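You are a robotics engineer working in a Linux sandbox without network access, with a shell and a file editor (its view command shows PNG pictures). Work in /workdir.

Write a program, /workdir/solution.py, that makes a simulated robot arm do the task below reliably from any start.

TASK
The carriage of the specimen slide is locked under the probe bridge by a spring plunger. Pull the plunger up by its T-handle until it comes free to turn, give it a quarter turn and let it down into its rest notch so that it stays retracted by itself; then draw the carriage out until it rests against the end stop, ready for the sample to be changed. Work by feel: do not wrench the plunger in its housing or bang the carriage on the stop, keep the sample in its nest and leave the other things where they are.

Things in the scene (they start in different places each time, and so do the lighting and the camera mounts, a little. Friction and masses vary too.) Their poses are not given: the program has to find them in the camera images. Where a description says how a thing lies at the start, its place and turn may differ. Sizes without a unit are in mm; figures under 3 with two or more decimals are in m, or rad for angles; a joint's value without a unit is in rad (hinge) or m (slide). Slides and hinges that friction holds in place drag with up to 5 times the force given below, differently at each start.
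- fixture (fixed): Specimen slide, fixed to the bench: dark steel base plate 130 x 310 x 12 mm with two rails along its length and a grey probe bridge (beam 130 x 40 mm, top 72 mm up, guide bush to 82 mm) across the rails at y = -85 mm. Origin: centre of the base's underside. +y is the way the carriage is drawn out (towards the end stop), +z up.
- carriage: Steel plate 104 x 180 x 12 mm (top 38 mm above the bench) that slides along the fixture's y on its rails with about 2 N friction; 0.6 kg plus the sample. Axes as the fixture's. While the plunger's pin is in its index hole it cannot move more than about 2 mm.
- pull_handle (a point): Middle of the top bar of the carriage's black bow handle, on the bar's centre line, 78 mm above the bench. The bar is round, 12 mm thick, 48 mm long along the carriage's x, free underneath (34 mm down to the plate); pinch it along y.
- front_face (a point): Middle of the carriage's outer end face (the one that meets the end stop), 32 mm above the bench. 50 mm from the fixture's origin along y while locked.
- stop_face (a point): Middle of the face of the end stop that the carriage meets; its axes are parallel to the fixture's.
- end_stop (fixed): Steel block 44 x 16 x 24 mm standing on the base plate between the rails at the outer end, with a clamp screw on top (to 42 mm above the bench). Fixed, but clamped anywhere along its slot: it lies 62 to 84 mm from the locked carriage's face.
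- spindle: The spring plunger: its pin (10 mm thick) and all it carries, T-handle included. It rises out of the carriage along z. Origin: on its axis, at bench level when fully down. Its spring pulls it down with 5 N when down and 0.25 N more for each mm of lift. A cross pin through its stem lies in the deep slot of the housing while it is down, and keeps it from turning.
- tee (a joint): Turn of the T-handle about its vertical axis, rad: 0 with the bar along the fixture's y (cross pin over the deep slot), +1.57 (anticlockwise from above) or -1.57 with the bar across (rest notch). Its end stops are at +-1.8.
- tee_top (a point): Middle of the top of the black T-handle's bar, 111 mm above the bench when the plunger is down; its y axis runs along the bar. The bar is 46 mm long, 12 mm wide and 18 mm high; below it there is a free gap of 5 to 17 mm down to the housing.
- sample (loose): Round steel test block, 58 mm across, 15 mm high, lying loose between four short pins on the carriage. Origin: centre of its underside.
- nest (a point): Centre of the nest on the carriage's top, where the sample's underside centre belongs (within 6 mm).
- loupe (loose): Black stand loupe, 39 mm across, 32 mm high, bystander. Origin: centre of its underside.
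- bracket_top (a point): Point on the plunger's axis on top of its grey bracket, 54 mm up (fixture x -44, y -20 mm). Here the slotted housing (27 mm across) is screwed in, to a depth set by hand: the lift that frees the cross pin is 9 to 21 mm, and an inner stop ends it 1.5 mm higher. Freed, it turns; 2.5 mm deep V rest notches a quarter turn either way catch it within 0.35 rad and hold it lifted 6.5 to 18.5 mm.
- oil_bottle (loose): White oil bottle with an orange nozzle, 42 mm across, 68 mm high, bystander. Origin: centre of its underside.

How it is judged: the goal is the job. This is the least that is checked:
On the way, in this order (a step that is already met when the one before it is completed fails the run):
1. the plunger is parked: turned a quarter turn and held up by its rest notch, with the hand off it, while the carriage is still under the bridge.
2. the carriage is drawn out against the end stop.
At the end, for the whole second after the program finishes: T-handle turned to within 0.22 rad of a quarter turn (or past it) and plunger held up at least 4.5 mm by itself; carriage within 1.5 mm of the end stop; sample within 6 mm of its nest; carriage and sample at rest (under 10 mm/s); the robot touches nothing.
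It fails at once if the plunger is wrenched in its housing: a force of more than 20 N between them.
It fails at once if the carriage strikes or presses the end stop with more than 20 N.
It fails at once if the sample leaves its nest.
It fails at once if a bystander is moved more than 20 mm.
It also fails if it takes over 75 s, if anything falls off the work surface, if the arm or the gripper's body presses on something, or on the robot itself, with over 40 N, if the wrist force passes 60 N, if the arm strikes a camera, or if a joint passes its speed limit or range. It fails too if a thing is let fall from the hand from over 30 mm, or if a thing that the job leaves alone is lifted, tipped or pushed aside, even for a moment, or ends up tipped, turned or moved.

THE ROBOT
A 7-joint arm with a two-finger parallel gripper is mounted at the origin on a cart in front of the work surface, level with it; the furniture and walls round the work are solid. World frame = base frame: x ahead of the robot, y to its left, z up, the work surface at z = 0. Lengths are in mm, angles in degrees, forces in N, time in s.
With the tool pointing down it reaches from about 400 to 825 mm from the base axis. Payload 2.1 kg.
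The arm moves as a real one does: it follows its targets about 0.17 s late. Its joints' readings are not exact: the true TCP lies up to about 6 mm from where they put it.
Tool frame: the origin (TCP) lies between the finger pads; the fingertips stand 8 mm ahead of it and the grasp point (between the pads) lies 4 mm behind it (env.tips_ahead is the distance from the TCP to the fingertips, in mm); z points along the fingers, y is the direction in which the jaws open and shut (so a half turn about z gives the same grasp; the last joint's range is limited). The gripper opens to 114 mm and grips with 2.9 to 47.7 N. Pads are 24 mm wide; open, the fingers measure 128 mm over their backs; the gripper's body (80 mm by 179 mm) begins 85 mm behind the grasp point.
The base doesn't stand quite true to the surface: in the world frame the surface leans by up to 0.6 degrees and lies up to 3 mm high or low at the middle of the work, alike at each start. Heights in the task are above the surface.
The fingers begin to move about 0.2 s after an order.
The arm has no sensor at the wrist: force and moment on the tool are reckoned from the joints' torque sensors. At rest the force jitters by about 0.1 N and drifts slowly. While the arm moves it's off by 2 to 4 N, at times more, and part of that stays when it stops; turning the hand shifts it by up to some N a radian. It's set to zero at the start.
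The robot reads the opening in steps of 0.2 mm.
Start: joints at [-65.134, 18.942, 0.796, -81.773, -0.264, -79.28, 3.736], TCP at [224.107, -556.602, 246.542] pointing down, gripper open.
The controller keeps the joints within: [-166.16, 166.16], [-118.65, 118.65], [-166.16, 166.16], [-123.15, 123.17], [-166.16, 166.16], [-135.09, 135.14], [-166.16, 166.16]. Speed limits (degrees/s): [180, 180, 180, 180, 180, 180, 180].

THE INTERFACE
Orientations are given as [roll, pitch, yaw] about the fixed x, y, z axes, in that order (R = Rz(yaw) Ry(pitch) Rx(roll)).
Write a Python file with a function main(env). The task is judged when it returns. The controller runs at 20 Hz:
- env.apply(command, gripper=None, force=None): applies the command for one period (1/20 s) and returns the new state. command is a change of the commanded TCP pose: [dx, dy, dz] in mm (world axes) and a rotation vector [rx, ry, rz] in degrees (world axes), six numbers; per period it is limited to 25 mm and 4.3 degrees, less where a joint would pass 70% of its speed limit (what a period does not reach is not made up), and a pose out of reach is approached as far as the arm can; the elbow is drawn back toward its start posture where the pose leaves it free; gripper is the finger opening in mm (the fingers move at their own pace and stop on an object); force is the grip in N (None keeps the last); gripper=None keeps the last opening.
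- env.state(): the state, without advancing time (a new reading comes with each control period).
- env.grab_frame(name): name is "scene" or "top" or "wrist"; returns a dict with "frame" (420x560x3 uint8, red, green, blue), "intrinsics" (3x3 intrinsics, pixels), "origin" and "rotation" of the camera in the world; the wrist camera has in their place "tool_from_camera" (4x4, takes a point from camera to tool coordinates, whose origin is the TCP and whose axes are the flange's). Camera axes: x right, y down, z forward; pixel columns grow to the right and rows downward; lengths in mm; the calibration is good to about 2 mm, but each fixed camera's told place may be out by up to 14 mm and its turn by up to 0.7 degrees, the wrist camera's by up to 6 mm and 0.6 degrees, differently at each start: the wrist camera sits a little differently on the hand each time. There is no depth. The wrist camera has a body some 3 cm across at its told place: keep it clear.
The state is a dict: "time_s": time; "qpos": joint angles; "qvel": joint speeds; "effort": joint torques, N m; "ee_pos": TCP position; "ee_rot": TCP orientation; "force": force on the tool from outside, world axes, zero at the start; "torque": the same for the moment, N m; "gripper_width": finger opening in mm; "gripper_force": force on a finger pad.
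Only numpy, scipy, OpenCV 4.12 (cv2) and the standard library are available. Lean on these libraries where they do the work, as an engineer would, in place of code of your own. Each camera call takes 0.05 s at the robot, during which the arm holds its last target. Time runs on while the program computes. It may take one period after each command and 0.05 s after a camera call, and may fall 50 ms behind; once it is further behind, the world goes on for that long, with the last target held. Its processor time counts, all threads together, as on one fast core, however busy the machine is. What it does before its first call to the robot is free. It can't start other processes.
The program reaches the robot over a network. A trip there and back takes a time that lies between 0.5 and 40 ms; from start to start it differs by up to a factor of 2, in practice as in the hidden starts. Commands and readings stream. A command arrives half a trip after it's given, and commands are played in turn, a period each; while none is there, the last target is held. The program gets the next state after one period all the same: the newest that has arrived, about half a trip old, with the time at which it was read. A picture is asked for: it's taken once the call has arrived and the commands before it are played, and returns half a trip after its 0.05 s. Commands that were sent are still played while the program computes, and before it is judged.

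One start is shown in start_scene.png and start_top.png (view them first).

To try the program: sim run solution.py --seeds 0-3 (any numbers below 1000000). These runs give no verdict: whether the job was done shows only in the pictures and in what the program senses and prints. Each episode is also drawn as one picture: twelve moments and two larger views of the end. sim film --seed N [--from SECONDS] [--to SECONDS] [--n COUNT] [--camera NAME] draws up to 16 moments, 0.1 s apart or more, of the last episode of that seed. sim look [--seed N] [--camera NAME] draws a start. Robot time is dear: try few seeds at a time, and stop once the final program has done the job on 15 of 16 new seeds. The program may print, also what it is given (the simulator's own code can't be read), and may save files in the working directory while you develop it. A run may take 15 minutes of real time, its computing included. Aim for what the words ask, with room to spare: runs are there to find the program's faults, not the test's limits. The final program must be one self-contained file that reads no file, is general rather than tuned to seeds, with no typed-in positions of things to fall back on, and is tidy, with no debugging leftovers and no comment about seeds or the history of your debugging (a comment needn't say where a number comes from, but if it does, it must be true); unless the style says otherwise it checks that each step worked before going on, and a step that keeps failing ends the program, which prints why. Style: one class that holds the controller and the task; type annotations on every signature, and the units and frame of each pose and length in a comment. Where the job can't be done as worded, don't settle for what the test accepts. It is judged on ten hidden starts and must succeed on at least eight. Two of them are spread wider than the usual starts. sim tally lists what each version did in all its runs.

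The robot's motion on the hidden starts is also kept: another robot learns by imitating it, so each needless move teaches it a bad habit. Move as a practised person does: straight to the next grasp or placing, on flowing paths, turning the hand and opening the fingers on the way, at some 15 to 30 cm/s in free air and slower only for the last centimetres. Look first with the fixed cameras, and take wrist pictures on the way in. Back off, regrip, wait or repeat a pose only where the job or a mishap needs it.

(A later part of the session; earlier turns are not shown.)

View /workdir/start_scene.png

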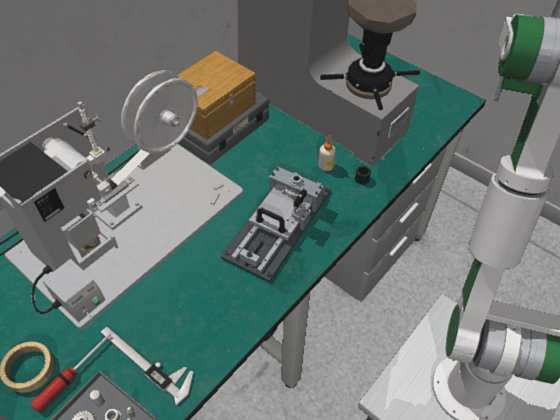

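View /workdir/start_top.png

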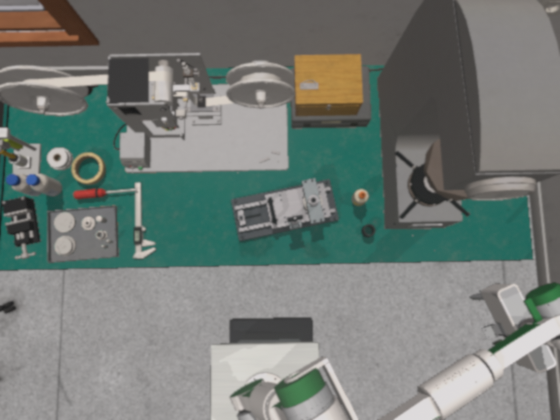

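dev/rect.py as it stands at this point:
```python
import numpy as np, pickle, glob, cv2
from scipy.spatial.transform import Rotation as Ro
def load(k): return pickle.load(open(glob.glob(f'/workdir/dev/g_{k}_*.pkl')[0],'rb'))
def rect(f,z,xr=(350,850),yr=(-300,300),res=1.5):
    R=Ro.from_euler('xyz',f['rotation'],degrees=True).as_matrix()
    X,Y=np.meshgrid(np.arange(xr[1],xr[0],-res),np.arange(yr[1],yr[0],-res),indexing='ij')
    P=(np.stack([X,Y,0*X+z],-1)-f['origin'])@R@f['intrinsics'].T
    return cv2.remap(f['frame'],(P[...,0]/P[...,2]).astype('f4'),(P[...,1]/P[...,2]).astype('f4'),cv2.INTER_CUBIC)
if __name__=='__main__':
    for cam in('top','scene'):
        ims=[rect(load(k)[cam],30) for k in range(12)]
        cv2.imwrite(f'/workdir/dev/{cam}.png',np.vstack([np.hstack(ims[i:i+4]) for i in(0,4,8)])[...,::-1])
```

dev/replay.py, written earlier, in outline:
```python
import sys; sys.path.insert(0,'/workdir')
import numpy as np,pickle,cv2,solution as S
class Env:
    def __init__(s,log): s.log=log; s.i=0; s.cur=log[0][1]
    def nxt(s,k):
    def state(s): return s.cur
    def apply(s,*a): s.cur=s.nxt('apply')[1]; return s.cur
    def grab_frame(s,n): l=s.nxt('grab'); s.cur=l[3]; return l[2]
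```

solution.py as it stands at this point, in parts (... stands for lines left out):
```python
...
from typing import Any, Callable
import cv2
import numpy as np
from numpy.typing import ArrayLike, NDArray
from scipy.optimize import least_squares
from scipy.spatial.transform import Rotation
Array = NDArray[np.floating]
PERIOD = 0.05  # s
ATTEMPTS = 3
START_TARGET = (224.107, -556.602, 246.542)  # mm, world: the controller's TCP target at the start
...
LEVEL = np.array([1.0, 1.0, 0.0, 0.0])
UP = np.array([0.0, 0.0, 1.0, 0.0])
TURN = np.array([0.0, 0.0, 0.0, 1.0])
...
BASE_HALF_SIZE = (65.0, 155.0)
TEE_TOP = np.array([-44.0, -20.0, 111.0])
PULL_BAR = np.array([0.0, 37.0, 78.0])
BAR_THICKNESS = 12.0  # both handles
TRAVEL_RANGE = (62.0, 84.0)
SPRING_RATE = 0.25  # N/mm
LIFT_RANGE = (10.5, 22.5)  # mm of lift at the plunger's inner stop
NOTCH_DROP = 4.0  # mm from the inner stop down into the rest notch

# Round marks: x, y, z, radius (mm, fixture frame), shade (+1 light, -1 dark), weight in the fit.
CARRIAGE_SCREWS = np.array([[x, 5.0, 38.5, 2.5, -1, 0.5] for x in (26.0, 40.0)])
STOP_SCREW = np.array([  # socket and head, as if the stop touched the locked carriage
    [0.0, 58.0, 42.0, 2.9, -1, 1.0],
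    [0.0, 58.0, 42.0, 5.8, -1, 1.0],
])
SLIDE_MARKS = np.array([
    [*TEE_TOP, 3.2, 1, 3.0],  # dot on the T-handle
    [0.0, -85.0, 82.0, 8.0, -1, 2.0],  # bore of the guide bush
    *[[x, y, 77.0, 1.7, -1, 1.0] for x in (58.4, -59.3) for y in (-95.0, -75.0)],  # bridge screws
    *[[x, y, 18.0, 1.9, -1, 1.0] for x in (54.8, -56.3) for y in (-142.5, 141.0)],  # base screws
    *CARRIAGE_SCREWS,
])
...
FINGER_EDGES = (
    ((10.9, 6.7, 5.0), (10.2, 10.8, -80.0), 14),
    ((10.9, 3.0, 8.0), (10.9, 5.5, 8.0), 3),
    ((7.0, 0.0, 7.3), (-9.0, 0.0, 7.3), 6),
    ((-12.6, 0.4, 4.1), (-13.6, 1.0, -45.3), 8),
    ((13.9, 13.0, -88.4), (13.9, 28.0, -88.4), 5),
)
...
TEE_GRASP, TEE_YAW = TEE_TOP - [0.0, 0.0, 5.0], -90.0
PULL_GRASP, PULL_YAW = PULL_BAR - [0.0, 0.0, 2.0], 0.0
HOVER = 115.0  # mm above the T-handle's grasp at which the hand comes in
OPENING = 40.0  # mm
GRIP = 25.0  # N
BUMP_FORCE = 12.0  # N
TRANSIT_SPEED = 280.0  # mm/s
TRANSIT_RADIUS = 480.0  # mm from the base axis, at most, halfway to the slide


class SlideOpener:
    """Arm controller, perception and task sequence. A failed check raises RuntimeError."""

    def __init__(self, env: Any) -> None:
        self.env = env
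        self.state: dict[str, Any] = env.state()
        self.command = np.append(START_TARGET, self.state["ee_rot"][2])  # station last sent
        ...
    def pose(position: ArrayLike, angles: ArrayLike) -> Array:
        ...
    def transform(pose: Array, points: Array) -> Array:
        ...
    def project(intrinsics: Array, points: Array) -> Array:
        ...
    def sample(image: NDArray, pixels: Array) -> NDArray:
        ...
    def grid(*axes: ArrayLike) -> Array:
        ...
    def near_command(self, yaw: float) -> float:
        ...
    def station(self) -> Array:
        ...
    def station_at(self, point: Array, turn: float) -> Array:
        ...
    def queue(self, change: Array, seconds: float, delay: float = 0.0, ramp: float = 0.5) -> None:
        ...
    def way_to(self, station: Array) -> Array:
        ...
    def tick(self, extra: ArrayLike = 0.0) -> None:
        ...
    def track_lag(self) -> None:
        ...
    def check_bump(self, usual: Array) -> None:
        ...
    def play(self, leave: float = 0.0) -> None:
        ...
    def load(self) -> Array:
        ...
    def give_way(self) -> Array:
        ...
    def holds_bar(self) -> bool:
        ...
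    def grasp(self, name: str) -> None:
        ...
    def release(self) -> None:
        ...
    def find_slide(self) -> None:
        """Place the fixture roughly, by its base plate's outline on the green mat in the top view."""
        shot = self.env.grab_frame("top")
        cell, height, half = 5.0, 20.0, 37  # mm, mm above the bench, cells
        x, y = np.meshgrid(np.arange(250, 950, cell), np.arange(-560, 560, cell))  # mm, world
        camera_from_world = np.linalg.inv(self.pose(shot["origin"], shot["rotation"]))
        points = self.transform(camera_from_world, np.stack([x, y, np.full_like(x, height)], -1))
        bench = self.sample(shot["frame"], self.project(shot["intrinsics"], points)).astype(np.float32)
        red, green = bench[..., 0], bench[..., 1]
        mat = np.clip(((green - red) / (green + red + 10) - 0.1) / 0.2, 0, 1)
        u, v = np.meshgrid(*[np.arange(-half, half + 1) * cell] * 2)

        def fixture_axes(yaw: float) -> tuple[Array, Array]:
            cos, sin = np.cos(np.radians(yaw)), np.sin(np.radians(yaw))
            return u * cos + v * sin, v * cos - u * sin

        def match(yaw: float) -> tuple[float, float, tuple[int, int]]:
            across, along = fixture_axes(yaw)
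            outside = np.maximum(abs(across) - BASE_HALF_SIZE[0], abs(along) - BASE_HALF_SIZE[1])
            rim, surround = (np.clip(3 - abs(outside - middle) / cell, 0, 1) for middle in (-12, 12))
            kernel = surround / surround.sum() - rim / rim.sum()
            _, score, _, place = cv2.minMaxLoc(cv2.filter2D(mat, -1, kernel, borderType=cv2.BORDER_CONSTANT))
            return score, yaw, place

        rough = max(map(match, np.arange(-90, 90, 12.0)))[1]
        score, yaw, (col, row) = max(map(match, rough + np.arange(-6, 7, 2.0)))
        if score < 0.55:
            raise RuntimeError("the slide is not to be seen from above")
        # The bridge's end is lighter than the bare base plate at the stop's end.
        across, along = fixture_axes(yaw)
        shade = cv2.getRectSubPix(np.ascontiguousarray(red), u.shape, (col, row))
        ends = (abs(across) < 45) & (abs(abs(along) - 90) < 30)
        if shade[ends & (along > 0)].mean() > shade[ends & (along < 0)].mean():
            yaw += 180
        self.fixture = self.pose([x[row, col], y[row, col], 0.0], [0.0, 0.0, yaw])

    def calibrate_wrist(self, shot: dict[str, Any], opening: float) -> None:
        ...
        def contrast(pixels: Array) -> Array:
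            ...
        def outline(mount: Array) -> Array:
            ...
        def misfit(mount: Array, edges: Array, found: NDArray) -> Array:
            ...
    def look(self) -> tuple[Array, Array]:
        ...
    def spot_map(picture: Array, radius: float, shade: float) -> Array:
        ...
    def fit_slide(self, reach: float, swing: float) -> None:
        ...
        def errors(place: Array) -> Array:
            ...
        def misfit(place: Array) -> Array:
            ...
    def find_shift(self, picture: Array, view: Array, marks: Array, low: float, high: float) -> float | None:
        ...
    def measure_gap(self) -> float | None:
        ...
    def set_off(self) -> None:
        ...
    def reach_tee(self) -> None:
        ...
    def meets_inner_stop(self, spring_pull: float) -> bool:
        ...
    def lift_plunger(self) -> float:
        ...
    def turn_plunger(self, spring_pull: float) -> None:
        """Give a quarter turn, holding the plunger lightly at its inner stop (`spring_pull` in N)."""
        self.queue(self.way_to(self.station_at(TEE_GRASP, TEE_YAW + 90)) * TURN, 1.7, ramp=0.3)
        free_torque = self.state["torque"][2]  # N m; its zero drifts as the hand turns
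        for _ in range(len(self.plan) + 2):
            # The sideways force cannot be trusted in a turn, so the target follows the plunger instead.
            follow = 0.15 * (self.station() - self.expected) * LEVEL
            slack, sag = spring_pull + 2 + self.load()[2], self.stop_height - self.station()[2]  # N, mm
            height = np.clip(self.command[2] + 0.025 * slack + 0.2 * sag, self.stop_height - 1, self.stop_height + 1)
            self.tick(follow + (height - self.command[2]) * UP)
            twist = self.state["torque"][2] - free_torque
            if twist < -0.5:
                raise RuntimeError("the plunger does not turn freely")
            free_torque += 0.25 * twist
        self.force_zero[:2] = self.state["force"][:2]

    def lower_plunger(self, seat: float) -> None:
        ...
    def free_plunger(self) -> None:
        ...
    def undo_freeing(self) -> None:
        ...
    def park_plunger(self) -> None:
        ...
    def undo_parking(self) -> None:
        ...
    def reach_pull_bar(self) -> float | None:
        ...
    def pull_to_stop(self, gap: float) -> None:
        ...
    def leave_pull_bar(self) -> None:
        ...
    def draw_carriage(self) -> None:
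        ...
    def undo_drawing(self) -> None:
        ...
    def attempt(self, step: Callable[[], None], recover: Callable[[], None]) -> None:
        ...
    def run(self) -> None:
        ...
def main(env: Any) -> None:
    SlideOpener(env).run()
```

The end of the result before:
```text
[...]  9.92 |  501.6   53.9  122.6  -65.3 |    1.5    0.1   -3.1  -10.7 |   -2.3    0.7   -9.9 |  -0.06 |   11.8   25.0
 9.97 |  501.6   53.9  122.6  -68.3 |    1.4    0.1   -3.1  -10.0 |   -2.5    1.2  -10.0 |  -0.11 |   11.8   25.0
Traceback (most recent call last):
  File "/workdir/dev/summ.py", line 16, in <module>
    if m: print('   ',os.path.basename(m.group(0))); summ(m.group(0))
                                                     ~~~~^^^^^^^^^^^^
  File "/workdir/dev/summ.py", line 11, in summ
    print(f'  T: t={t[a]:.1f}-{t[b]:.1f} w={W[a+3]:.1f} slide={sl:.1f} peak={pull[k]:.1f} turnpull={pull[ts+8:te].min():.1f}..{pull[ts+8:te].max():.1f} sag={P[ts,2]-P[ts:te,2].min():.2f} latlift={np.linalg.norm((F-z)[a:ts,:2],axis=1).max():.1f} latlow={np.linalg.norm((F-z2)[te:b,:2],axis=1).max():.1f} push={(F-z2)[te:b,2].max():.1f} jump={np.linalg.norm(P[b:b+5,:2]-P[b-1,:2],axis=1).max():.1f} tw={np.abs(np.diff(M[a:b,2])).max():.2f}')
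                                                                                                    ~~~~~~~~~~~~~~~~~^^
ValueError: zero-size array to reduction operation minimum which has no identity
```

```bash
cd /workdir; python3 - <<'E'
import pickle,glob,numpy as np
r=[]
for fn in glob.glob('dev/log_*'):
    log=pickle.load(open(fn,'rb')); c=log[0][1]['ee_rot'][2]; fl=[c]*4; e=c; m=[]
    for l in log:
        if l[0]=='apply': c+=l[2][5]
        elif not(l[0]=='grab' and l[1]=='wrist'): continue
        fl=fl[1:]+[c]; e+=.53*(.8*fl[0]+.2*fl[1]-e)
        if l[0]=='apply' and l[1]['gripper_force']>20 and l[2][5]>1e-3: m.append(e-l[1]['ee_rot'][2])
    r.append(max(m))
print(np.round(sorted(r),1))
s=open('solution.py').read()
def rep(a,b):
    global s
    assert s.count(a)==1,a
    s=s.replace(a,b)
rep('''        free_torque = self.state["torque"][2]  # N m; its zero drifts as the hand turns
''','')
rep('''            twist = self.state["torque"][2] - free_torque
            if twist < -0.5:
                raise RuntimeError("the plunger does not turn freely")
            free_torque += 0.25 * twist
''','''            if self.expected[3] - self.station()[3] > 5:  # degrees that the hand is held back
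                raise RuntimeError("the plunger does not turn freely")
''')
open('solution.py','w').write(s)
E
```

View /workdir/pics/film_48_106.png

```text
[0.8 0.8 0.9 0.9 0.9 0.9 1.  1.  1.  1.  1.  1.  1.1 1.1 1.1 1.2 1.2 1.5]
```

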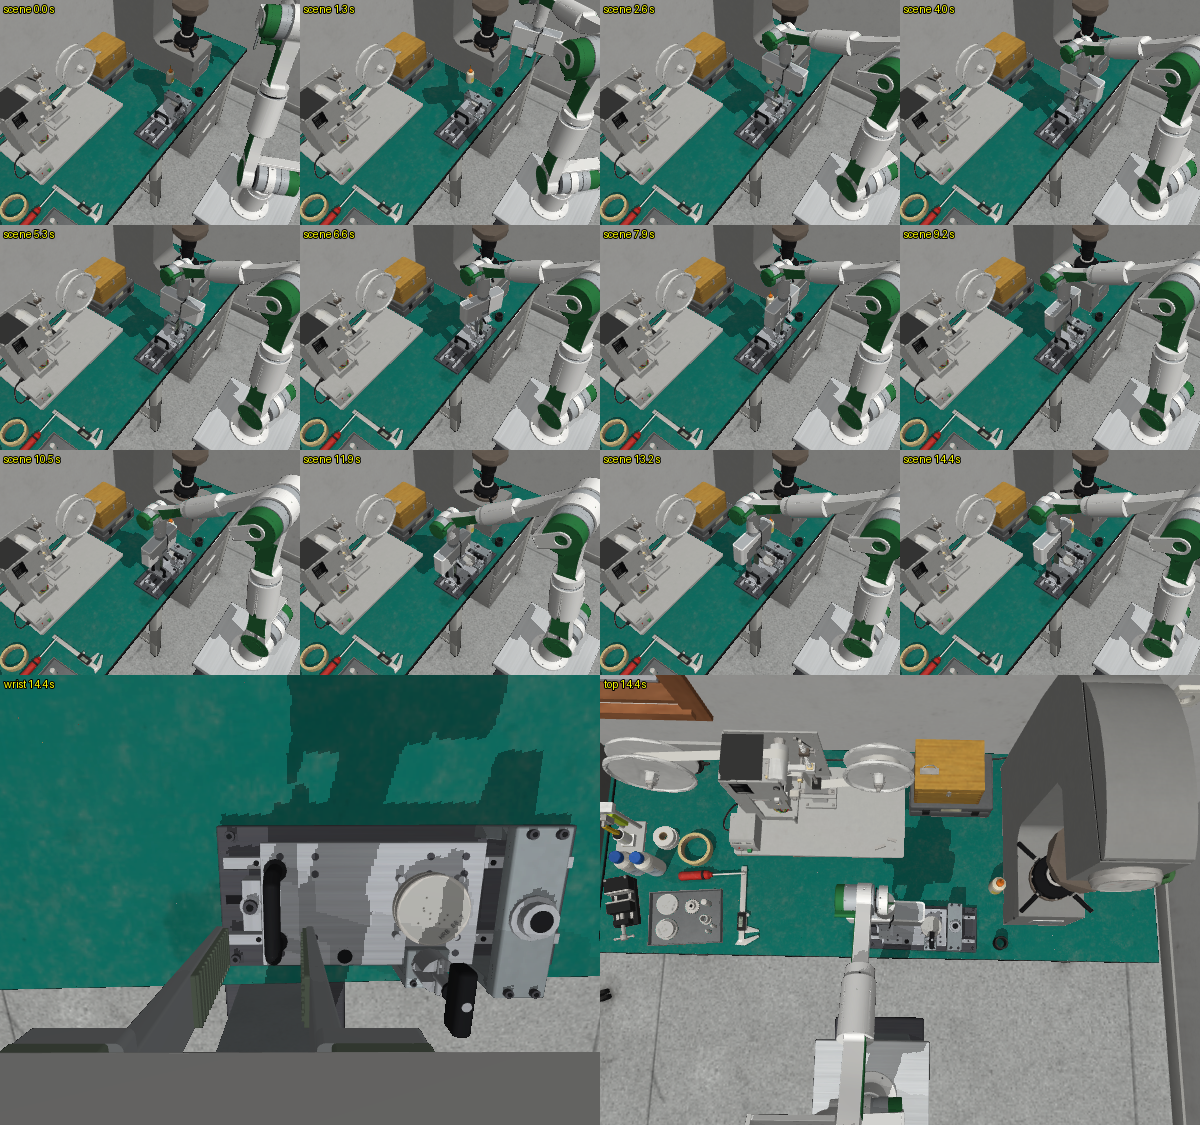

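```bash
cd /workdir; cat > dev/edge.py <<'E'
import sys; sys.path.insert(0,'/workdir')
import numpy as np,cv2,re,time
from rect import load
src=re.sub(r"        if score < [0-9.]+:","        self.score=score\n        if score < -1:",open('/workdir/solution.py').read())
ns={}; exec(src,ns); O=ns['SlideOpener']
class E:
    def __init__(s,d): s.d=d
    def state(s): return s.d['state']
    def grab_frame(s,n): return s.d[n]
for k in range(12):
    d=load(k); o=O(E(d)); t=time.process_time(); o.find_slide(); t=time.process_time()-t; F=o.fixture; f=d['top']; im=f['frame']; r=[f'{o.score:.2f} {t:.3f}s']
    def paint(x0,x1,y0,y1,c):
        P=o.transform(np.linalg.inv(o.pose(f['origin'],f['rotation']))@F,np.array([[x0,y0,20],[x1,y0,20],[x1,y1,20],[x0,y1,20.]]))
        cv2.fillPoly(f['frame'],[o.project(f['intrinsics'],P).astype('i4')],c)
    for case in ([(-300,-66,-500,500,(150,150,150))],[(-300,-66,-500,500,(150,150,150)),(-20,300,-350,-165,(70,70,70))],[(68,400,-200,400,(170,170,170))],[(-85,85,-175,175,(25,110,95))]):
        f['frame']=im.copy()
        for c in case: paint(*c)
        o.find_slide(); D=np.linalg.inv(F)@o.fixture; r.append(f'| {o.score:.2f} d=({D[0,3]:.0f},{D[1,3]:.0f},{np.degrees(np.arctan2(D[1,0],D[0,0])):.0f})')
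    print(*r)
E
cd dev; python3 edge.py | head -6; cd ..; python3 - <<'E'
s=open('solution.py').read()
def rep(a,b):
    global s
    assert s.count(a)==1,a
    s=s.replace(a,b)
rep("np.meshgrid(np.arange(250, 950, cell), np.arange(-560, 560, cell))  # mm, world","np.meshgrid(np.arange(200, 920, cell), np.arange(-500, 500, cell))  # mm, world: the work area")
rep('''            _, score, _, place = cv2.minMaxLoc(cv2.filter2D(mat, -1, kernel, borderType=cv2.BORDER_CONSTANT))
            return score, yaw, place
''','''            _, score, _, corner = cv2.minMaxLoc(cv2.matchTemplate(mat, kernel.astype(np.float32), cv2.TM_CCORR))
            return score, yaw, (corner[0] + half, corner[1] + half)
''')
rep("if score < 0.55:","if score < 0.4:")
open('solution.py','w').write(s)
E
cd dev; echo; python3 edge.py
```

```text
0.88 0.047s | 0.55 d=(-0,0,0) | 0.49 d=(144,-229,92) | 0.58 d=(-0,0,-2) | 0.42 d=(227,-429,104)
0.86 0.045s | 0.54 d=(5,-1,-0) | 0.45 d=(0,0,-0) | 0.57 d=(0,0,-0) | 0.45 d=(-23,-462,-106)
0.88 0.044s | 0.55 d=(0,0,-0) | 0.47 d=(0,0,-0) | 0.58 d=(0,0,-2) | 0.44 d=(47,-264,86)
0.86 0.044s | 0.55 d=(5,1,0) | 0.47 d=(139,-228,90) | 0.56 d=(0,0,0) | 0.42 d=(210,-365,104)
0.86 0.047s | 0.54 d=(0,0,2) | 0.46 d=(0,0,2) | 0.58 d=(-5,-1,2) | 0.42 d=(204,-411,96)
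0.85 0.047s | 0.52 d=(-0,0,0) | 0.56 d=(138,-285,90) | 0.57 d=(-0,0,-2) | 0.41 d=(209,-509,104)

0.88 0.015s | 0.55 d=(-0,0,0) | 0.49 d=(144,-229,92) | 0.58 d=(-0,0,-2) | 0.35 d=(174,81,-166)
0.86 0.013s | 0.54 d=(5,-1,-0) | 0.45 d=(0,0,-0) | 0.57 d=(0,0,-0) | 0.45 d=(207,-2,-16)
0.88 0.011s | 0.55 d=(0,0,-0) | 0.47 d=(0,0,-0) | 0.58 d=(0,0,-2) | 0.45 d=(186,443,-4)
0.86 0.011s | 0.55 d=(5,1,0) | 0.47 d=(139,-228,90) | 0.56 d=(0,0,0) | 0.28 d=(170,145,20)
0.86 0.011s | 0.54 d=(0,0,2) | 0.46 d=(0,0,2) | 0.58 d=(-5,-1,2) | 0.45 d=(233,103,-172)
0.85 0.013s | 0.52 d=(-0,0,0) | 0.56 d=(138,-285,90) | 0.57 d=(-0,0,-2) | 0.46 d=(184,5,-168)
0.87 0.011s | 0.54 d=(5,0,2) | 0.46 d=(5,0,2) | 0.58 d=(0,0,0) | 0.46 d=(154,377,4)
0.88 0.012s | 0.54 d=(0,0,-0) | 0.47 d=(0,0,-0) | 0.58 d=(0,0,-2) | 0.42 d=(153,239,6)
0.89 0.012s | 0.55 d=(0,0,-0) | 0.47 d=(0,0,-0) | 0.59 d=(0,0,-0) | 0.26 d=(213,59,-2)
0.88 0.012s | 0.54 d=(0,-0,-0) | 0.48 d=(1,5,-0) | 0.58 d=(0,-0,-0) | 0.44 d=(219,-110,170)
0.88 0.011s | 0.54 d=(0,-0,-0) | 0.48 d=(-1,5,-0) | 0.57 d=(-1,5,-0) | 0.45 d=(167,271,12)
0.87 0.012s | 0.56 d=(0,0,0) | 0.48 d=(0,0,0) | 0.56 d=(0,0,0) | 0.45 d=(185,188,-164)
```

```bash
cd /workdir; python3 - <<'E'
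s=open('solution.py').read()
a=s.index("        u, v = np.meshgrid(*[np.arange(-half"); b=s.index("        self.fixture = self.pose([x[row, col]")
s=s[:a]+'''        brightness = cv2.GaussianBlur(np.log(red + 20), (0, 0), 0.8)
        u, v = np.meshgrid(*[np.arange(-half, half + 1, dtype=np.float32) * cell] * 2)

        def match(yaw: float) -> tuple[float, float, tuple[int, int]]:
            """Best score at a yaw (degrees, world), that yaw, and the cell of the fixture's origin."""
            cos, sin = float(np.cos(np.radians(yaw))), float(np.sin(np.radians(yaw)))
            across, along = abs(u * cos + v * sin), v * cos - u * sin  # mm, fixture
            outside = np.maximum(across - BASE_HALF_SIZE[0], abs(along) - BASE_HALF_SIZE[1])
            rim, surround = (np.clip(3 - abs(outside - middle) / cell, 0, 1) for middle in (-12, 12))
            outline = cv2.matchTemplate(mat, surround / surround.sum() - rim / rim.sum(), cv2.TM_CCORR)
            shades = np.zeros_like(u)
            for x_low, x_high, y_low, y_high, shade in SLIDE_SHADES:
                shades[(across >= x_low) & (across < x_high) & (along >= y_low) & (along < y_high)] = shade
            pattern = cv2.matchTemplate(brightness, cv2.GaussianBlur(shades, (0, 0), 1.0), cv2.TM_CCOEFF_NORMED,
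                                        mask=(outside < -3).astype(np.uint8))
            _, score, _, corner = cv2.minMaxLoc(outline + np.clip(np.nan_to_num(pattern), 0, 1))
            return score, yaw, (corner[0] + half, corner[1] + half)

        rough = max(map(match, np.arange(-180, 180, 15.0)))[1]
        score, yaw, (col, row) = max(map(match, rough + np.arange(-8, 9, 2.0)))
        if score < 0.9:
            raise RuntimeError("the slide is not to be seen from above")
'''+s[b:]
s=s.replace('''"""Place the fixture roughly, by its base plate's outline on the green mat in the top view."""''','''"""Place the fixture roughly in the top view, by its outline on the green mat and its pattern."""''')
s=s.replace('''# Round marks:''','''# Its look from above, on the dark base plate: range of |x| and of y (mm, fixture frame), lightness.
SLIDE_SHADES = (
    (26.0, 38.0, -150.0, 150.0, 1.0),  # rails
    (0.0, 52.0, -130.0, 50.0, 1.0),  # carriage
    (0.0, 65.0, -105.0, -65.0, 0.7),  # bridge
    (0.0, 35.0, 31.0, 45.0, -0.5),  # bow handle
)

# Round marks:''')
open('solution.py','w').write(s)
E
cd dev; OMP_NUM_THREADS=1 python3 edge.py; python3 - <<'E'
from replay import *
import glob
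for fn in sorted(glob.glob('log_*')):
    log=pickle.load(open(fn,'rb')); o=S.SlideOpener(Env(log)); o.find_slide(); c=o.station_at(S.TEE_TOP,0)
    try: print((c-gaps(fn)[1][1])[[0,1,3]],end=' ')
    except Exception as e: print(fn,e)
E
```

```text
1.71 0.196s | 1.37 d=(-0,0,-0) | 1.42 d=(140,-234,90) | 1.40 d=(-0,0,-0) | 0.85 d=(180,-8,107)
1.65 0.173s | 1.31 d=(0,0,0) | 1.23 d=(0,0,0) | 1.34 d=(0,0,2) | 0.87 d=(257,206,-15)
1.70 0.185s | 1.36 d=(0,0,-0) | 1.28 d=(-137,340,-0) | 1.40 d=(0,0,-0) | 0.89 d=(187,453,-4)
1.61 0.196s | 1.27 d=(0,-0,0) | 1.38 d=(141,-234,90) | 1.30 d=(0,-0,-2) | 0.85 d=(174,45,103)
1.73 0.166s | 1.40 d=(0,0,1) | 1.32 d=(0,0,-0) | 1.42 d=(0,0,-0) | 0.87 d=(204,311,8)
1.67 0.189s | 1.33 d=(0,0,-0) | 1.48 d=(142,-278,90) | 1.38 d=(0,0,-0) | 0.85 d=(179,-87,105)
1.69 0.190s | 1.40 d=(0,0,0) | 1.32 d=(0,0,0) | 1.41 d=(-5,-0,0) | 0.88 d=(144,376,4)
1.71 0.180s | 1.38 d=(0,0,-0) | 1.16 d=(-135,-204,180) | 1.44 d=(-5,-1,-0) | 0.87 d=(144,241,9)
1.70 0.174s | 1.39 d=(5,-1,2) | 1.30 d=(5,-1,2) | 1.40 d=(0,0,0) | 0.85 d=(188,-25,81)
1.69 0.170s | 1.38 d=(5,-1,2) | 1.30 d=(5,-1,2) | 1.38 d=(0,0,0) | 0.87 d=(253,97,-9)
1.68 0.166s | 1.36 d=(5,1,2) | 1.28 d=(-135,338,180) | 1.38 d=(0,0,0) | 0.89 d=(115,478,13)
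1.61 0.167s | 1.32 d=(5,1,-0) | 1.25 d=(5,1,-0) | 1.29 d=(-0,0,-0) | 0.88 d=(129,387,15)
[ -6.14 -10.01   2.11] [-17.59  -0.45   2.16] [-2.47 17.51  1.51] [-1.05 -1.86 -0.04] [ 0.66 -1.82  1.66] [0.06 2.31 0.48] [ 3.39 14.88  0.94] [13.62  7.93  0.26] [ 3.59 -2.21  1.07] [1.5  8.98 1.6 ] [13.94  7.19  1.83] [-2.78  7.02 -0.04] [5.46 2.14 1.33] [-8.61 22.03  0.37] [-12.41   5.67   0.27] [11.98  9.75  1.21] [  2.93 -12.65   1.99] [6.68 4.65 0.46]
```

```bash
cd /workdir; python3 - <<'E'
s=open('solution.py').read()
a=s.index("            pattern = cv2.matchTemplate("); b=s.index("            return score, yaw, (corner")
s=s[:a]+'''            plate = outside < -3
            shades = cv2.GaussianBlur(shades, (0, 0), 1.0)
            shades = (shades - shades[plate].mean()) / shades[plate].std()
            spread = np.sqrt(average(brightness ** 2, plate) - average(brightness, plate) ** 2 + 0.01)
            _, score, _, corner = cv2.minMaxLoc(outline + average(brightness, plate, shades) / spread)
'''+s[b:]
s=s.replace("outline = cv2.matchTemplate(mat, surround / surround.sum() - rim / rim.sum(), cv2.TM_CCORR)","outline = average(mat, surround) - average(mat, rim)")
s=s.replace('''        def match(yaw''','''        def average(image: Array, window: NDArray, factor: ArrayLike = 1.0) -> Array:
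            """Mean of the image, times `factor`, under the window at each place."""
            return cv2.matchTemplate(image, (factor * window / window.sum()).astype(np.float32), cv2.TM_CCORR)

        def match(yaw''').replace("if score < 0.9:","if score < 0.95:")
open('solution.py','w').write(s)
E
cd dev; OMP_NUM_THREADS=1 python3 edge.py; cd ..; sed -n '/def find_slide/,/def calibrate_wrist/p' solution.py; awk 'length>120' solution.py
```

```text
1.66 0.075s | 1.31 d=(-0,0,-0) | 1.23 d=(-0,0,-0) | 1.35 d=(-0,0,-0) | 0.84 d=(180,-8,107)
1.58 0.068s | 1.25 d=(0,0,0) | 1.17 d=(0,0,0) | 1.29 d=(-5,1,0) | 0.84 d=(150,-77,75)
1.64 0.064s | 1.29 d=(0,0,-0) | 1.21 d=(0,0,-0) | 1.34 d=(0,0,-0) | 0.85 d=(141,151,86)
1.55 0.074s | 1.22 d=(0,-0,0) | 1.14 d=(0,-0,0) | 1.24 d=(0,-0,-2) | 0.84 d=(174,45,103)
1.68 0.061s | 1.35 d=(0,0,1) | 1.27 d=(0,0,-0) | 1.37 d=(0,0,-0) | 0.85 d=(216,10,98)
1.63 0.071s | 1.29 d=(0,0,-0) | 1.21 d=(0,0,-0) | 1.34 d=(0,0,-0) | 0.84 d=(179,-87,105)
1.63 0.069s | 1.33 d=(0,0,0) | 1.25 d=(0,0,0) | 1.35 d=(-5,-0,0) | 0.83 d=(140,75,94)
1.65 0.067s | 1.32 d=(0,0,-0) | 1.25 d=(0,0,-0) | 1.39 d=(-5,-1,-0) | 0.84 d=(166,-60,99)
1.65 0.058s | 1.34 d=(5,-1,2) | 1.25 d=(5,-1,2) | 1.35 d=(0,0,0) | 0.84 d=(189,-20,81)
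1.65 0.073s | 1.33 d=(5,-1,2) | 1.26 d=(5,-1,2) | 1.34 d=(0,0,0) | 0.84 d=(182,-196,81)
1.62 0.069s | 1.30 d=(5,1,2) | 1.23 d=(5,1,2) | 1.31 d=(0,0,0) | 0.84 d=(155,174,103)
1.56 0.067s | 1.27 d=(5,1,-0) | 1.20 d=(5,1,-0) | 1.25 d=(-0,0,-0) | 0.84 d=(129,387,15)
    def find_slide(self) -> None:
        """Place the fixture roughly in the top view, by its outline on the green mat and its pattern."""
        shot = self.env.grab_frame("top")
        cell, height, half = 5.0, 20.0, 37  # mm, mm above the bench, cells
        x, y = np.meshgrid(np.arange(200, 920, cell), np.arange(-500, 500, cell))  # mm, world: the work area
        camera_from_world = np.linalg.inv(self.pose(shot["origin"], shot["rotation"]))
        points = self.transform(camera_from_world, np.stack([x, y, np.full_like(x, height)], -1))
        bench = self.sample(shot["frame"], self.project(shot["intrinsics"], points)).astype(np.float32)
        red, green = bench[..., 0], bench[..., 1]
        mat = np.clip(((green - red) / (green + red + 10) - 0.1) / 0.2, 0, 1)
        brightness = cv2.GaussianBlur(np.log(red + 20), (0, 0), 0.8)
        u, v = np.meshgrid(*[np.arange(-half, half + 1, dtype=np.float32) * cell] * 2)

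        def average(image: Array, window: NDArray, factor: ArrayLike = 1.0) -> Array:
            """Mean of the image, times `factor`, under the window at each place."""
            return cv2.matchTemplate(image, (factor * window / window.sum()).astype(np.float32), cv2.TM_CCORR)

        def match(yaw: float) -> tuple[float, float, tuple[int, int]]:
            """Best score at a yaw (degrees, world), that yaw, and the cell of the fixture's origin."""
            cos, sin = float(np.cos(np.radians(yaw))), float(np.sin(np.radians(yaw)))
            across, along = abs(u * cos + v * sin), v * cos - u * sin  # mm, fixture
            outside = np.maximum(across - BASE_HALF_SIZE[0], abs(along) - BASE_HALF_SIZE[1])
            rim, surround = (np.clip(3 - abs(outside - middle) / cell, 0, 1) for middle in (-12, 12))
            outline = average(mat, surround) - average(mat, rim)
            shades = np.zeros_like(u)
            for x_low, x_high, y_low, y_high, shade in SLIDE_SHADES:
                shades[(across >= x_low) & (across < x_high) & (along >= y_low) & (along < y_high)] = shade
            plate = outside < -3
            shades = cv2.GaussianBlur(shades, (0, 0), 1.0)
            shades = (shades - shades[plate].mean()) / shades[plate].std()
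            spread = np.sqrt(average(brightness ** 2, plate) - average(brightness, plate) ** 2 + 0.01)
            _, score, _, corner = cv2.minMaxLoc(outline + average(brightness, plate, shades) / spread)
            return score, yaw, (corner[0] + half, corner[1] + half)

        rough = max(map(match, np.arange(-180, 180, 15.0)))[1]
        score, yaw, (col, row) = max(map(match, rough + np.arange(-8, 9, 2.0)))
        if score < 0.95:
            raise RuntimeError("the slide is not to be seen from above")
        self.fixture = self.pose([x[row, col], y[row, col], 0.0], [0.0, 0.0, yaw])

    def calibrate_wrist(self, shot: dict[str, Any], opening: float) -> None:
```

```bash
cd /workdir; md5sum solution.py; sim run solution.py --seeds 200-207 | grep -v "printed\|drawn, pic" | sed 's/(forces.*limit)//'
```

```text
0d79a6830bdc19344a73d7fdcd864157  solution.py
seed 200: ran (15.9 s)
  peaks : {'wrist_N': 13.58, 'joint_speed': 0.42}
    plunger parked: 9.5 mm up, 4.2 mm below its inner stop, turned 90 degrees
    carriage at the end stop: drawn 75.2 mm, gap seen as -0.7 mm
seed 201: ran (15.9 s)
  peaks : {'wrist_N': 15.31, 'joint_speed': 0.41}
    plunger parked: 13.3 mm up, 4.2 mm below its inner stop, turned 90 degrees
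    carriage at the end stop: drawn 74.0 mm, gap seen as -0.5 mm
seed 202: ran (16.87 s)
  peaks : {'wrist_N': 16.87, 'joint_speed': 0.42}
    plunger parked: 16.1 mm up, 4.1 mm below its inner stop, turned 90 degrees
    carriage at the end stop: drawn 71.8 mm, gap seen as -0.8 mm
seed 203: ran (15.77 s)
  peaks : {'wrist_N': 15.43, 'joint_speed': 0.42}
    plunger parked: 8.1 mm up, 4.1 mm below its inner stop, turned 90 degrees
    carriage at the end stop: drawn 80.7 mm, gap seen as -0.2 mm
seed 204: ran (15.25 s)
  peaks : {'wrist_N': 17.32, 'joint_speed': 0.42}
    plunger parked: 7.3 mm up, 4.1 mm below its inner stop, turned 90 degrees
    carriage at the end stop: drawn 67.3 mm, gap seen as -0.3 mm
seed 205: ran (15.56 s)
  peaks : {'wrist_N': 14.11, 'joint_speed': 0.41}
    plunger parked: 14.0 mm up, 4.1 mm below its inner stop, turned 90 degrees
    carriage at the end stop: drawn 65.2 mm, gap seen as -0.7 mm
seed 206: ran (18.07 s)
  peaks : {'wrist_N': 15.89, 'joint_speed': 0.42}
    plunger parked: 18.4 mm up, 3.9 mm below its inner stop, turned 90 degrees
    carriage at the end stop: drawn 64.2 mm, gap seen as -0.2 mm
seed 207: ran (16.02 s)
  peaks : {'wrist_N': 16.71, 'joint_speed': 0.41}
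    plunger parked: 13.8 mm up, 4.0 mm below its inner stop, turned 90 degrees
    carriage at the end stop: drawn 72.6 mm, gap seen as -0.6 mm
8 run
```

```bash
cd /workdir; sim run solution.py --seeds 208-215 | grep -v "printed\|drawn, pic" | sed 's/(forces.*limit)//'; python3 - <<'E'
import cv2,glob,numpy as np
ims=[cv2.resize(cv2.imread(glob.glob(f'pics/film_*_{s}.png')[-1])[675:],None,fx=.5,fy=.5,interpolation=cv2.INTER_AREA) for s in range(200,216)]
ims+=[0*ims[0]]*2
cv2.imwrite('dev/w.png',np.vstack([np.hstack(ims[i:i+3]) for i in range(0,18,3)]))
E
sim tally | tail -8; md5sum solution.py
```

View /workdir/dev/w.png

```text
seed 208: ran (17.41 s)
  peaks : {'wrist_N': 17.47, 'joint_speed': 0.42}
    plunger parked: 17.6 mm up, 4.2 mm below its inner stop, turned 90 degrees
    carriage at the end stop: drawn 80.2 mm, gap seen as -0.2 mm
seed 209: ran (17.62 s)
  peaks : {'wrist_N': 18.26, 'joint_speed': 0.41}
    plunger parked: 18.0 mm up, 4.2 mm below its inner stop, turned 90 degrees
    carriage at the end stop: drawn 79.2 mm, gap seen as -0.7 mm
seed 210: ran (16.83 s)
  peaks : {'wrist_N': 17.27, 'joint_speed': 0.42}
    plunger parked: 17.9 mm up, 4.2 mm below its inner stop, turned 90 degrees
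    carriage at the end stop: drawn 74.5 mm, gap seen as 0.0 mm
seed 211: ran (15.61 s)
  peaks : {'wrist_N': 16.57, 'joint_speed': 0.42}
    plunger parked: 8.5 mm up, 4.1 mm below its inner stop, turned 90 degrees
    carriage at the end stop: drawn 84.0 mm, gap seen as -0.0 mm
seed 212: ran (16.99 s)
  peaks : {'wrist_N': 17.55, 'joint_speed': 0.41}
    plunger parked: 18.8 mm up, 4.0 mm below its inner stop, turned 90 degrees
    carriage at the end stop: drawn 65.1 mm, gap seen as -0.1 mm
seed 213: ran (18.0 s)
  peaks : {'wrist_N': 16.34, 'joint_speed': 0.41}
    plunger parked: 16.4 mm up, 4.0 mm below its inner stop, turned 90 degrees
    carriage at the end stop: drawn 80.7 mm, gap seen as -0.7 mm
seed 214: ran (15.2 s)
  peaks : {'wrist_N': 16.03, 'joint_speed': 0.41}
    plunger parked: 9.2 mm up, 4.2 mm below its inner stop, turned 90 degrees
    carriage at the end stop: drawn 80.0 mm, gap seen as 0.0 mm
seed 215: ran (14.9 s)
  peaks : {'wrist_N': 14.6, 'joint_speed': 0.41}
    plunger parked: 9.4 mm up, 4.2 mm below its inner stop, turned 90 degrees
    carriage at the end stop: drawn 64.0 mm, gap seen as -0.0 mm
8 run
version 6, dev/t.py: 6 runs, on seeds 4-9; peak wrist force 17 N, highest fall 0 mm, largest shift of a thing to be left alone 0 mm
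version 7, dev/t.py: 6 runs, on seeds 3,10-14; peak wrist force 15 N, highest fall 0 mm, largest shift of a thing to be left alone 0 mm
version 8, dev/t.py: 6 runs, on seeds 11-16; peak wrist force 15 N, highest fall 0 mm, largest shift of a thing to be left alone 0 mm
version 9, dev/t2.py: 1 runs, on seeds 16; peak wrist force 46 N, highest fall 0 mm, largest shift of a thing to be left alone 0 mm
version 10, dev/t2.py: 1 runs, on seeds 16; peak wrist force 16 N, highest fall 0 mm, largest shift of a thing to be left alone 0 mm
version 11, solution.py: 8 runs, on seeds 100-107; peak wrist force 16 N, highest fall 0 mm, largest shift of a thing to be left alone 0 mm
version 12, dev/t.py: 1 runs, on seeds 101; peak wrist force 15 N, highest fall 0 mm, largest shift of a thing to be left alone 0 mm
version 13, solution.py as it stands: 16 runs, on seeds 200-215; peak wrist force 18 N, highest fall 0 mm, largest shift of a thing to be left alone 0 mm
0d79a6830bdc19344a73d7fdcd864157  solution.py
```

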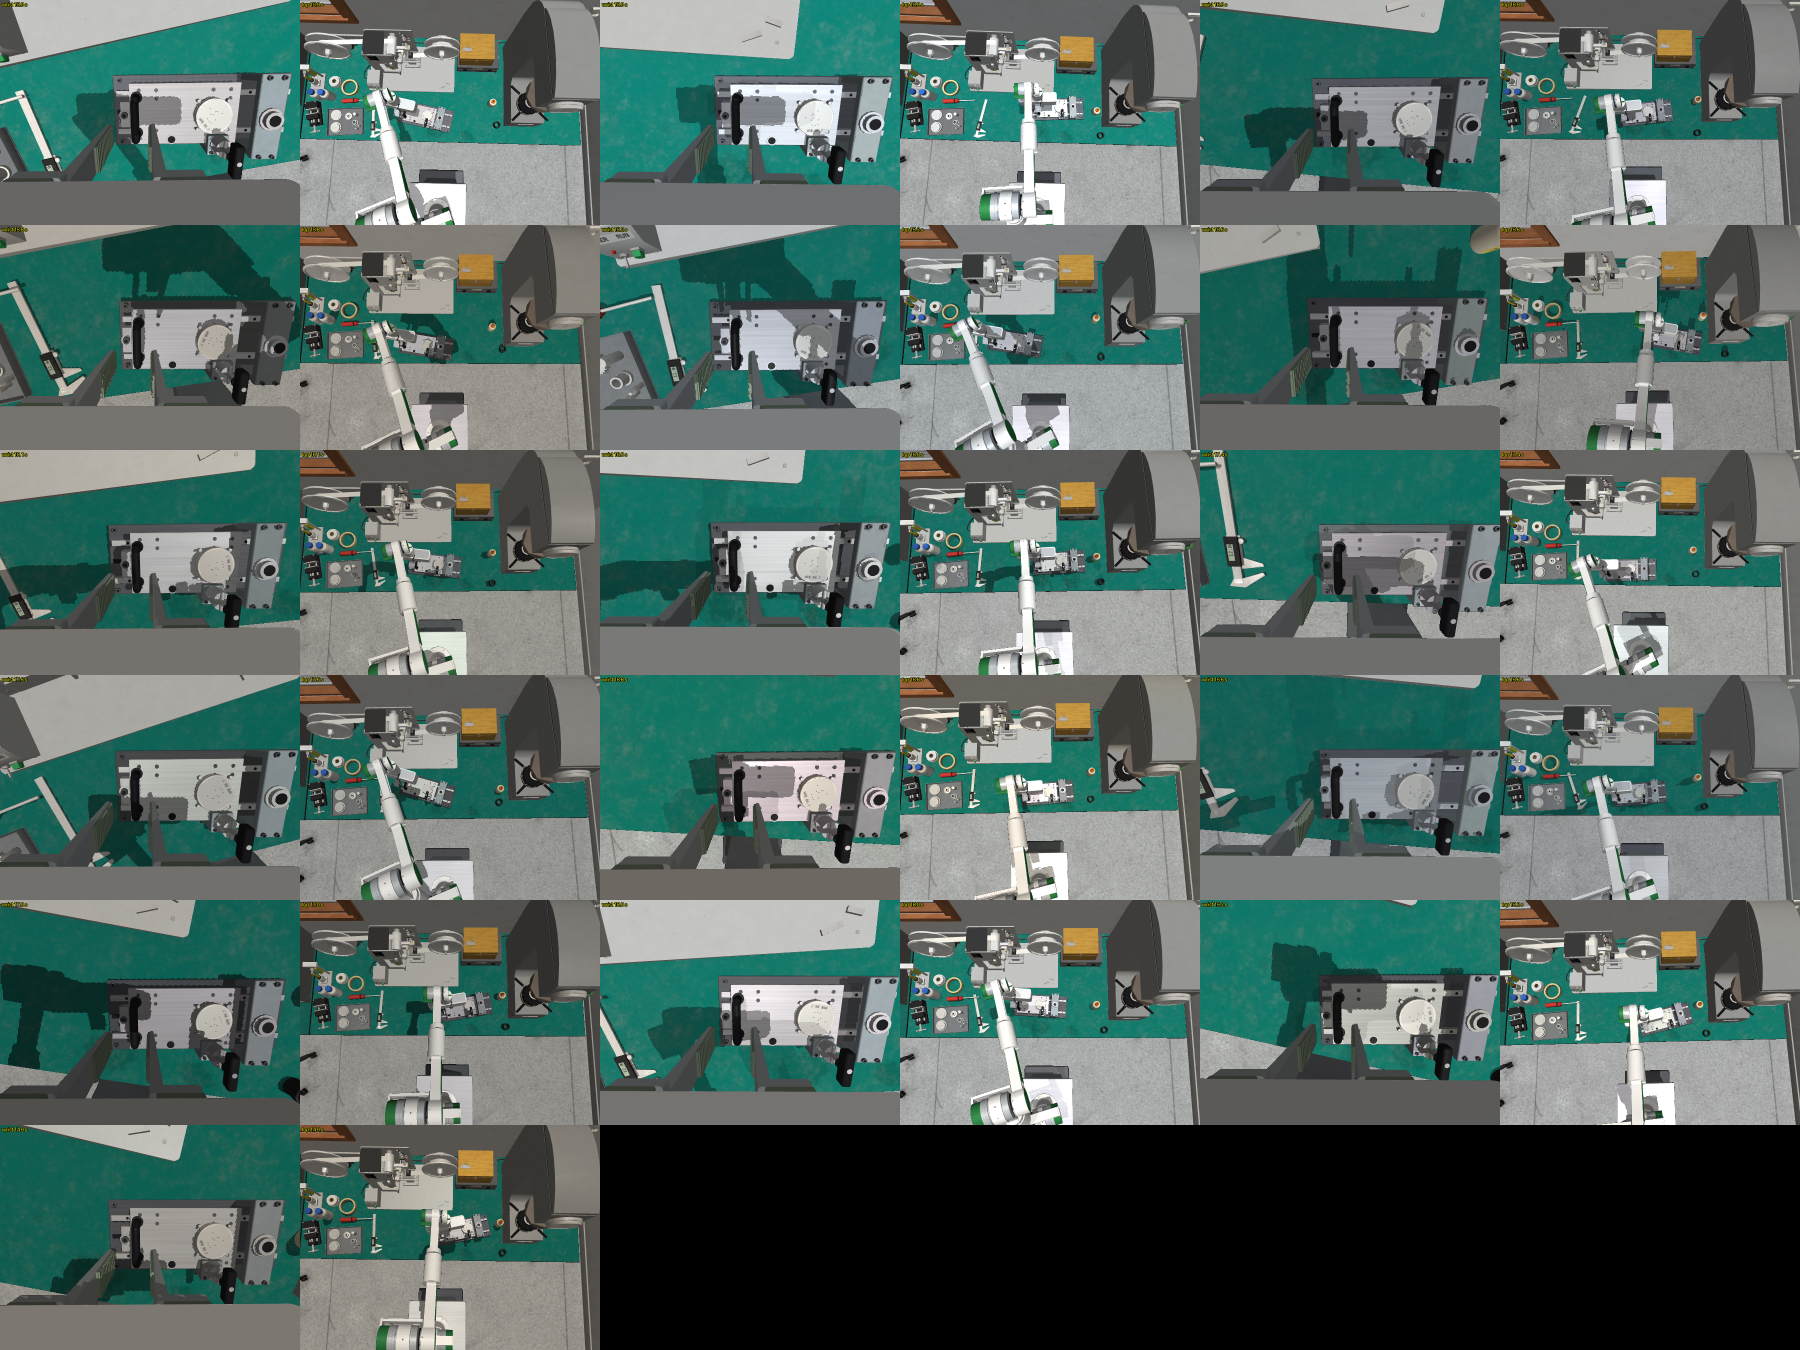

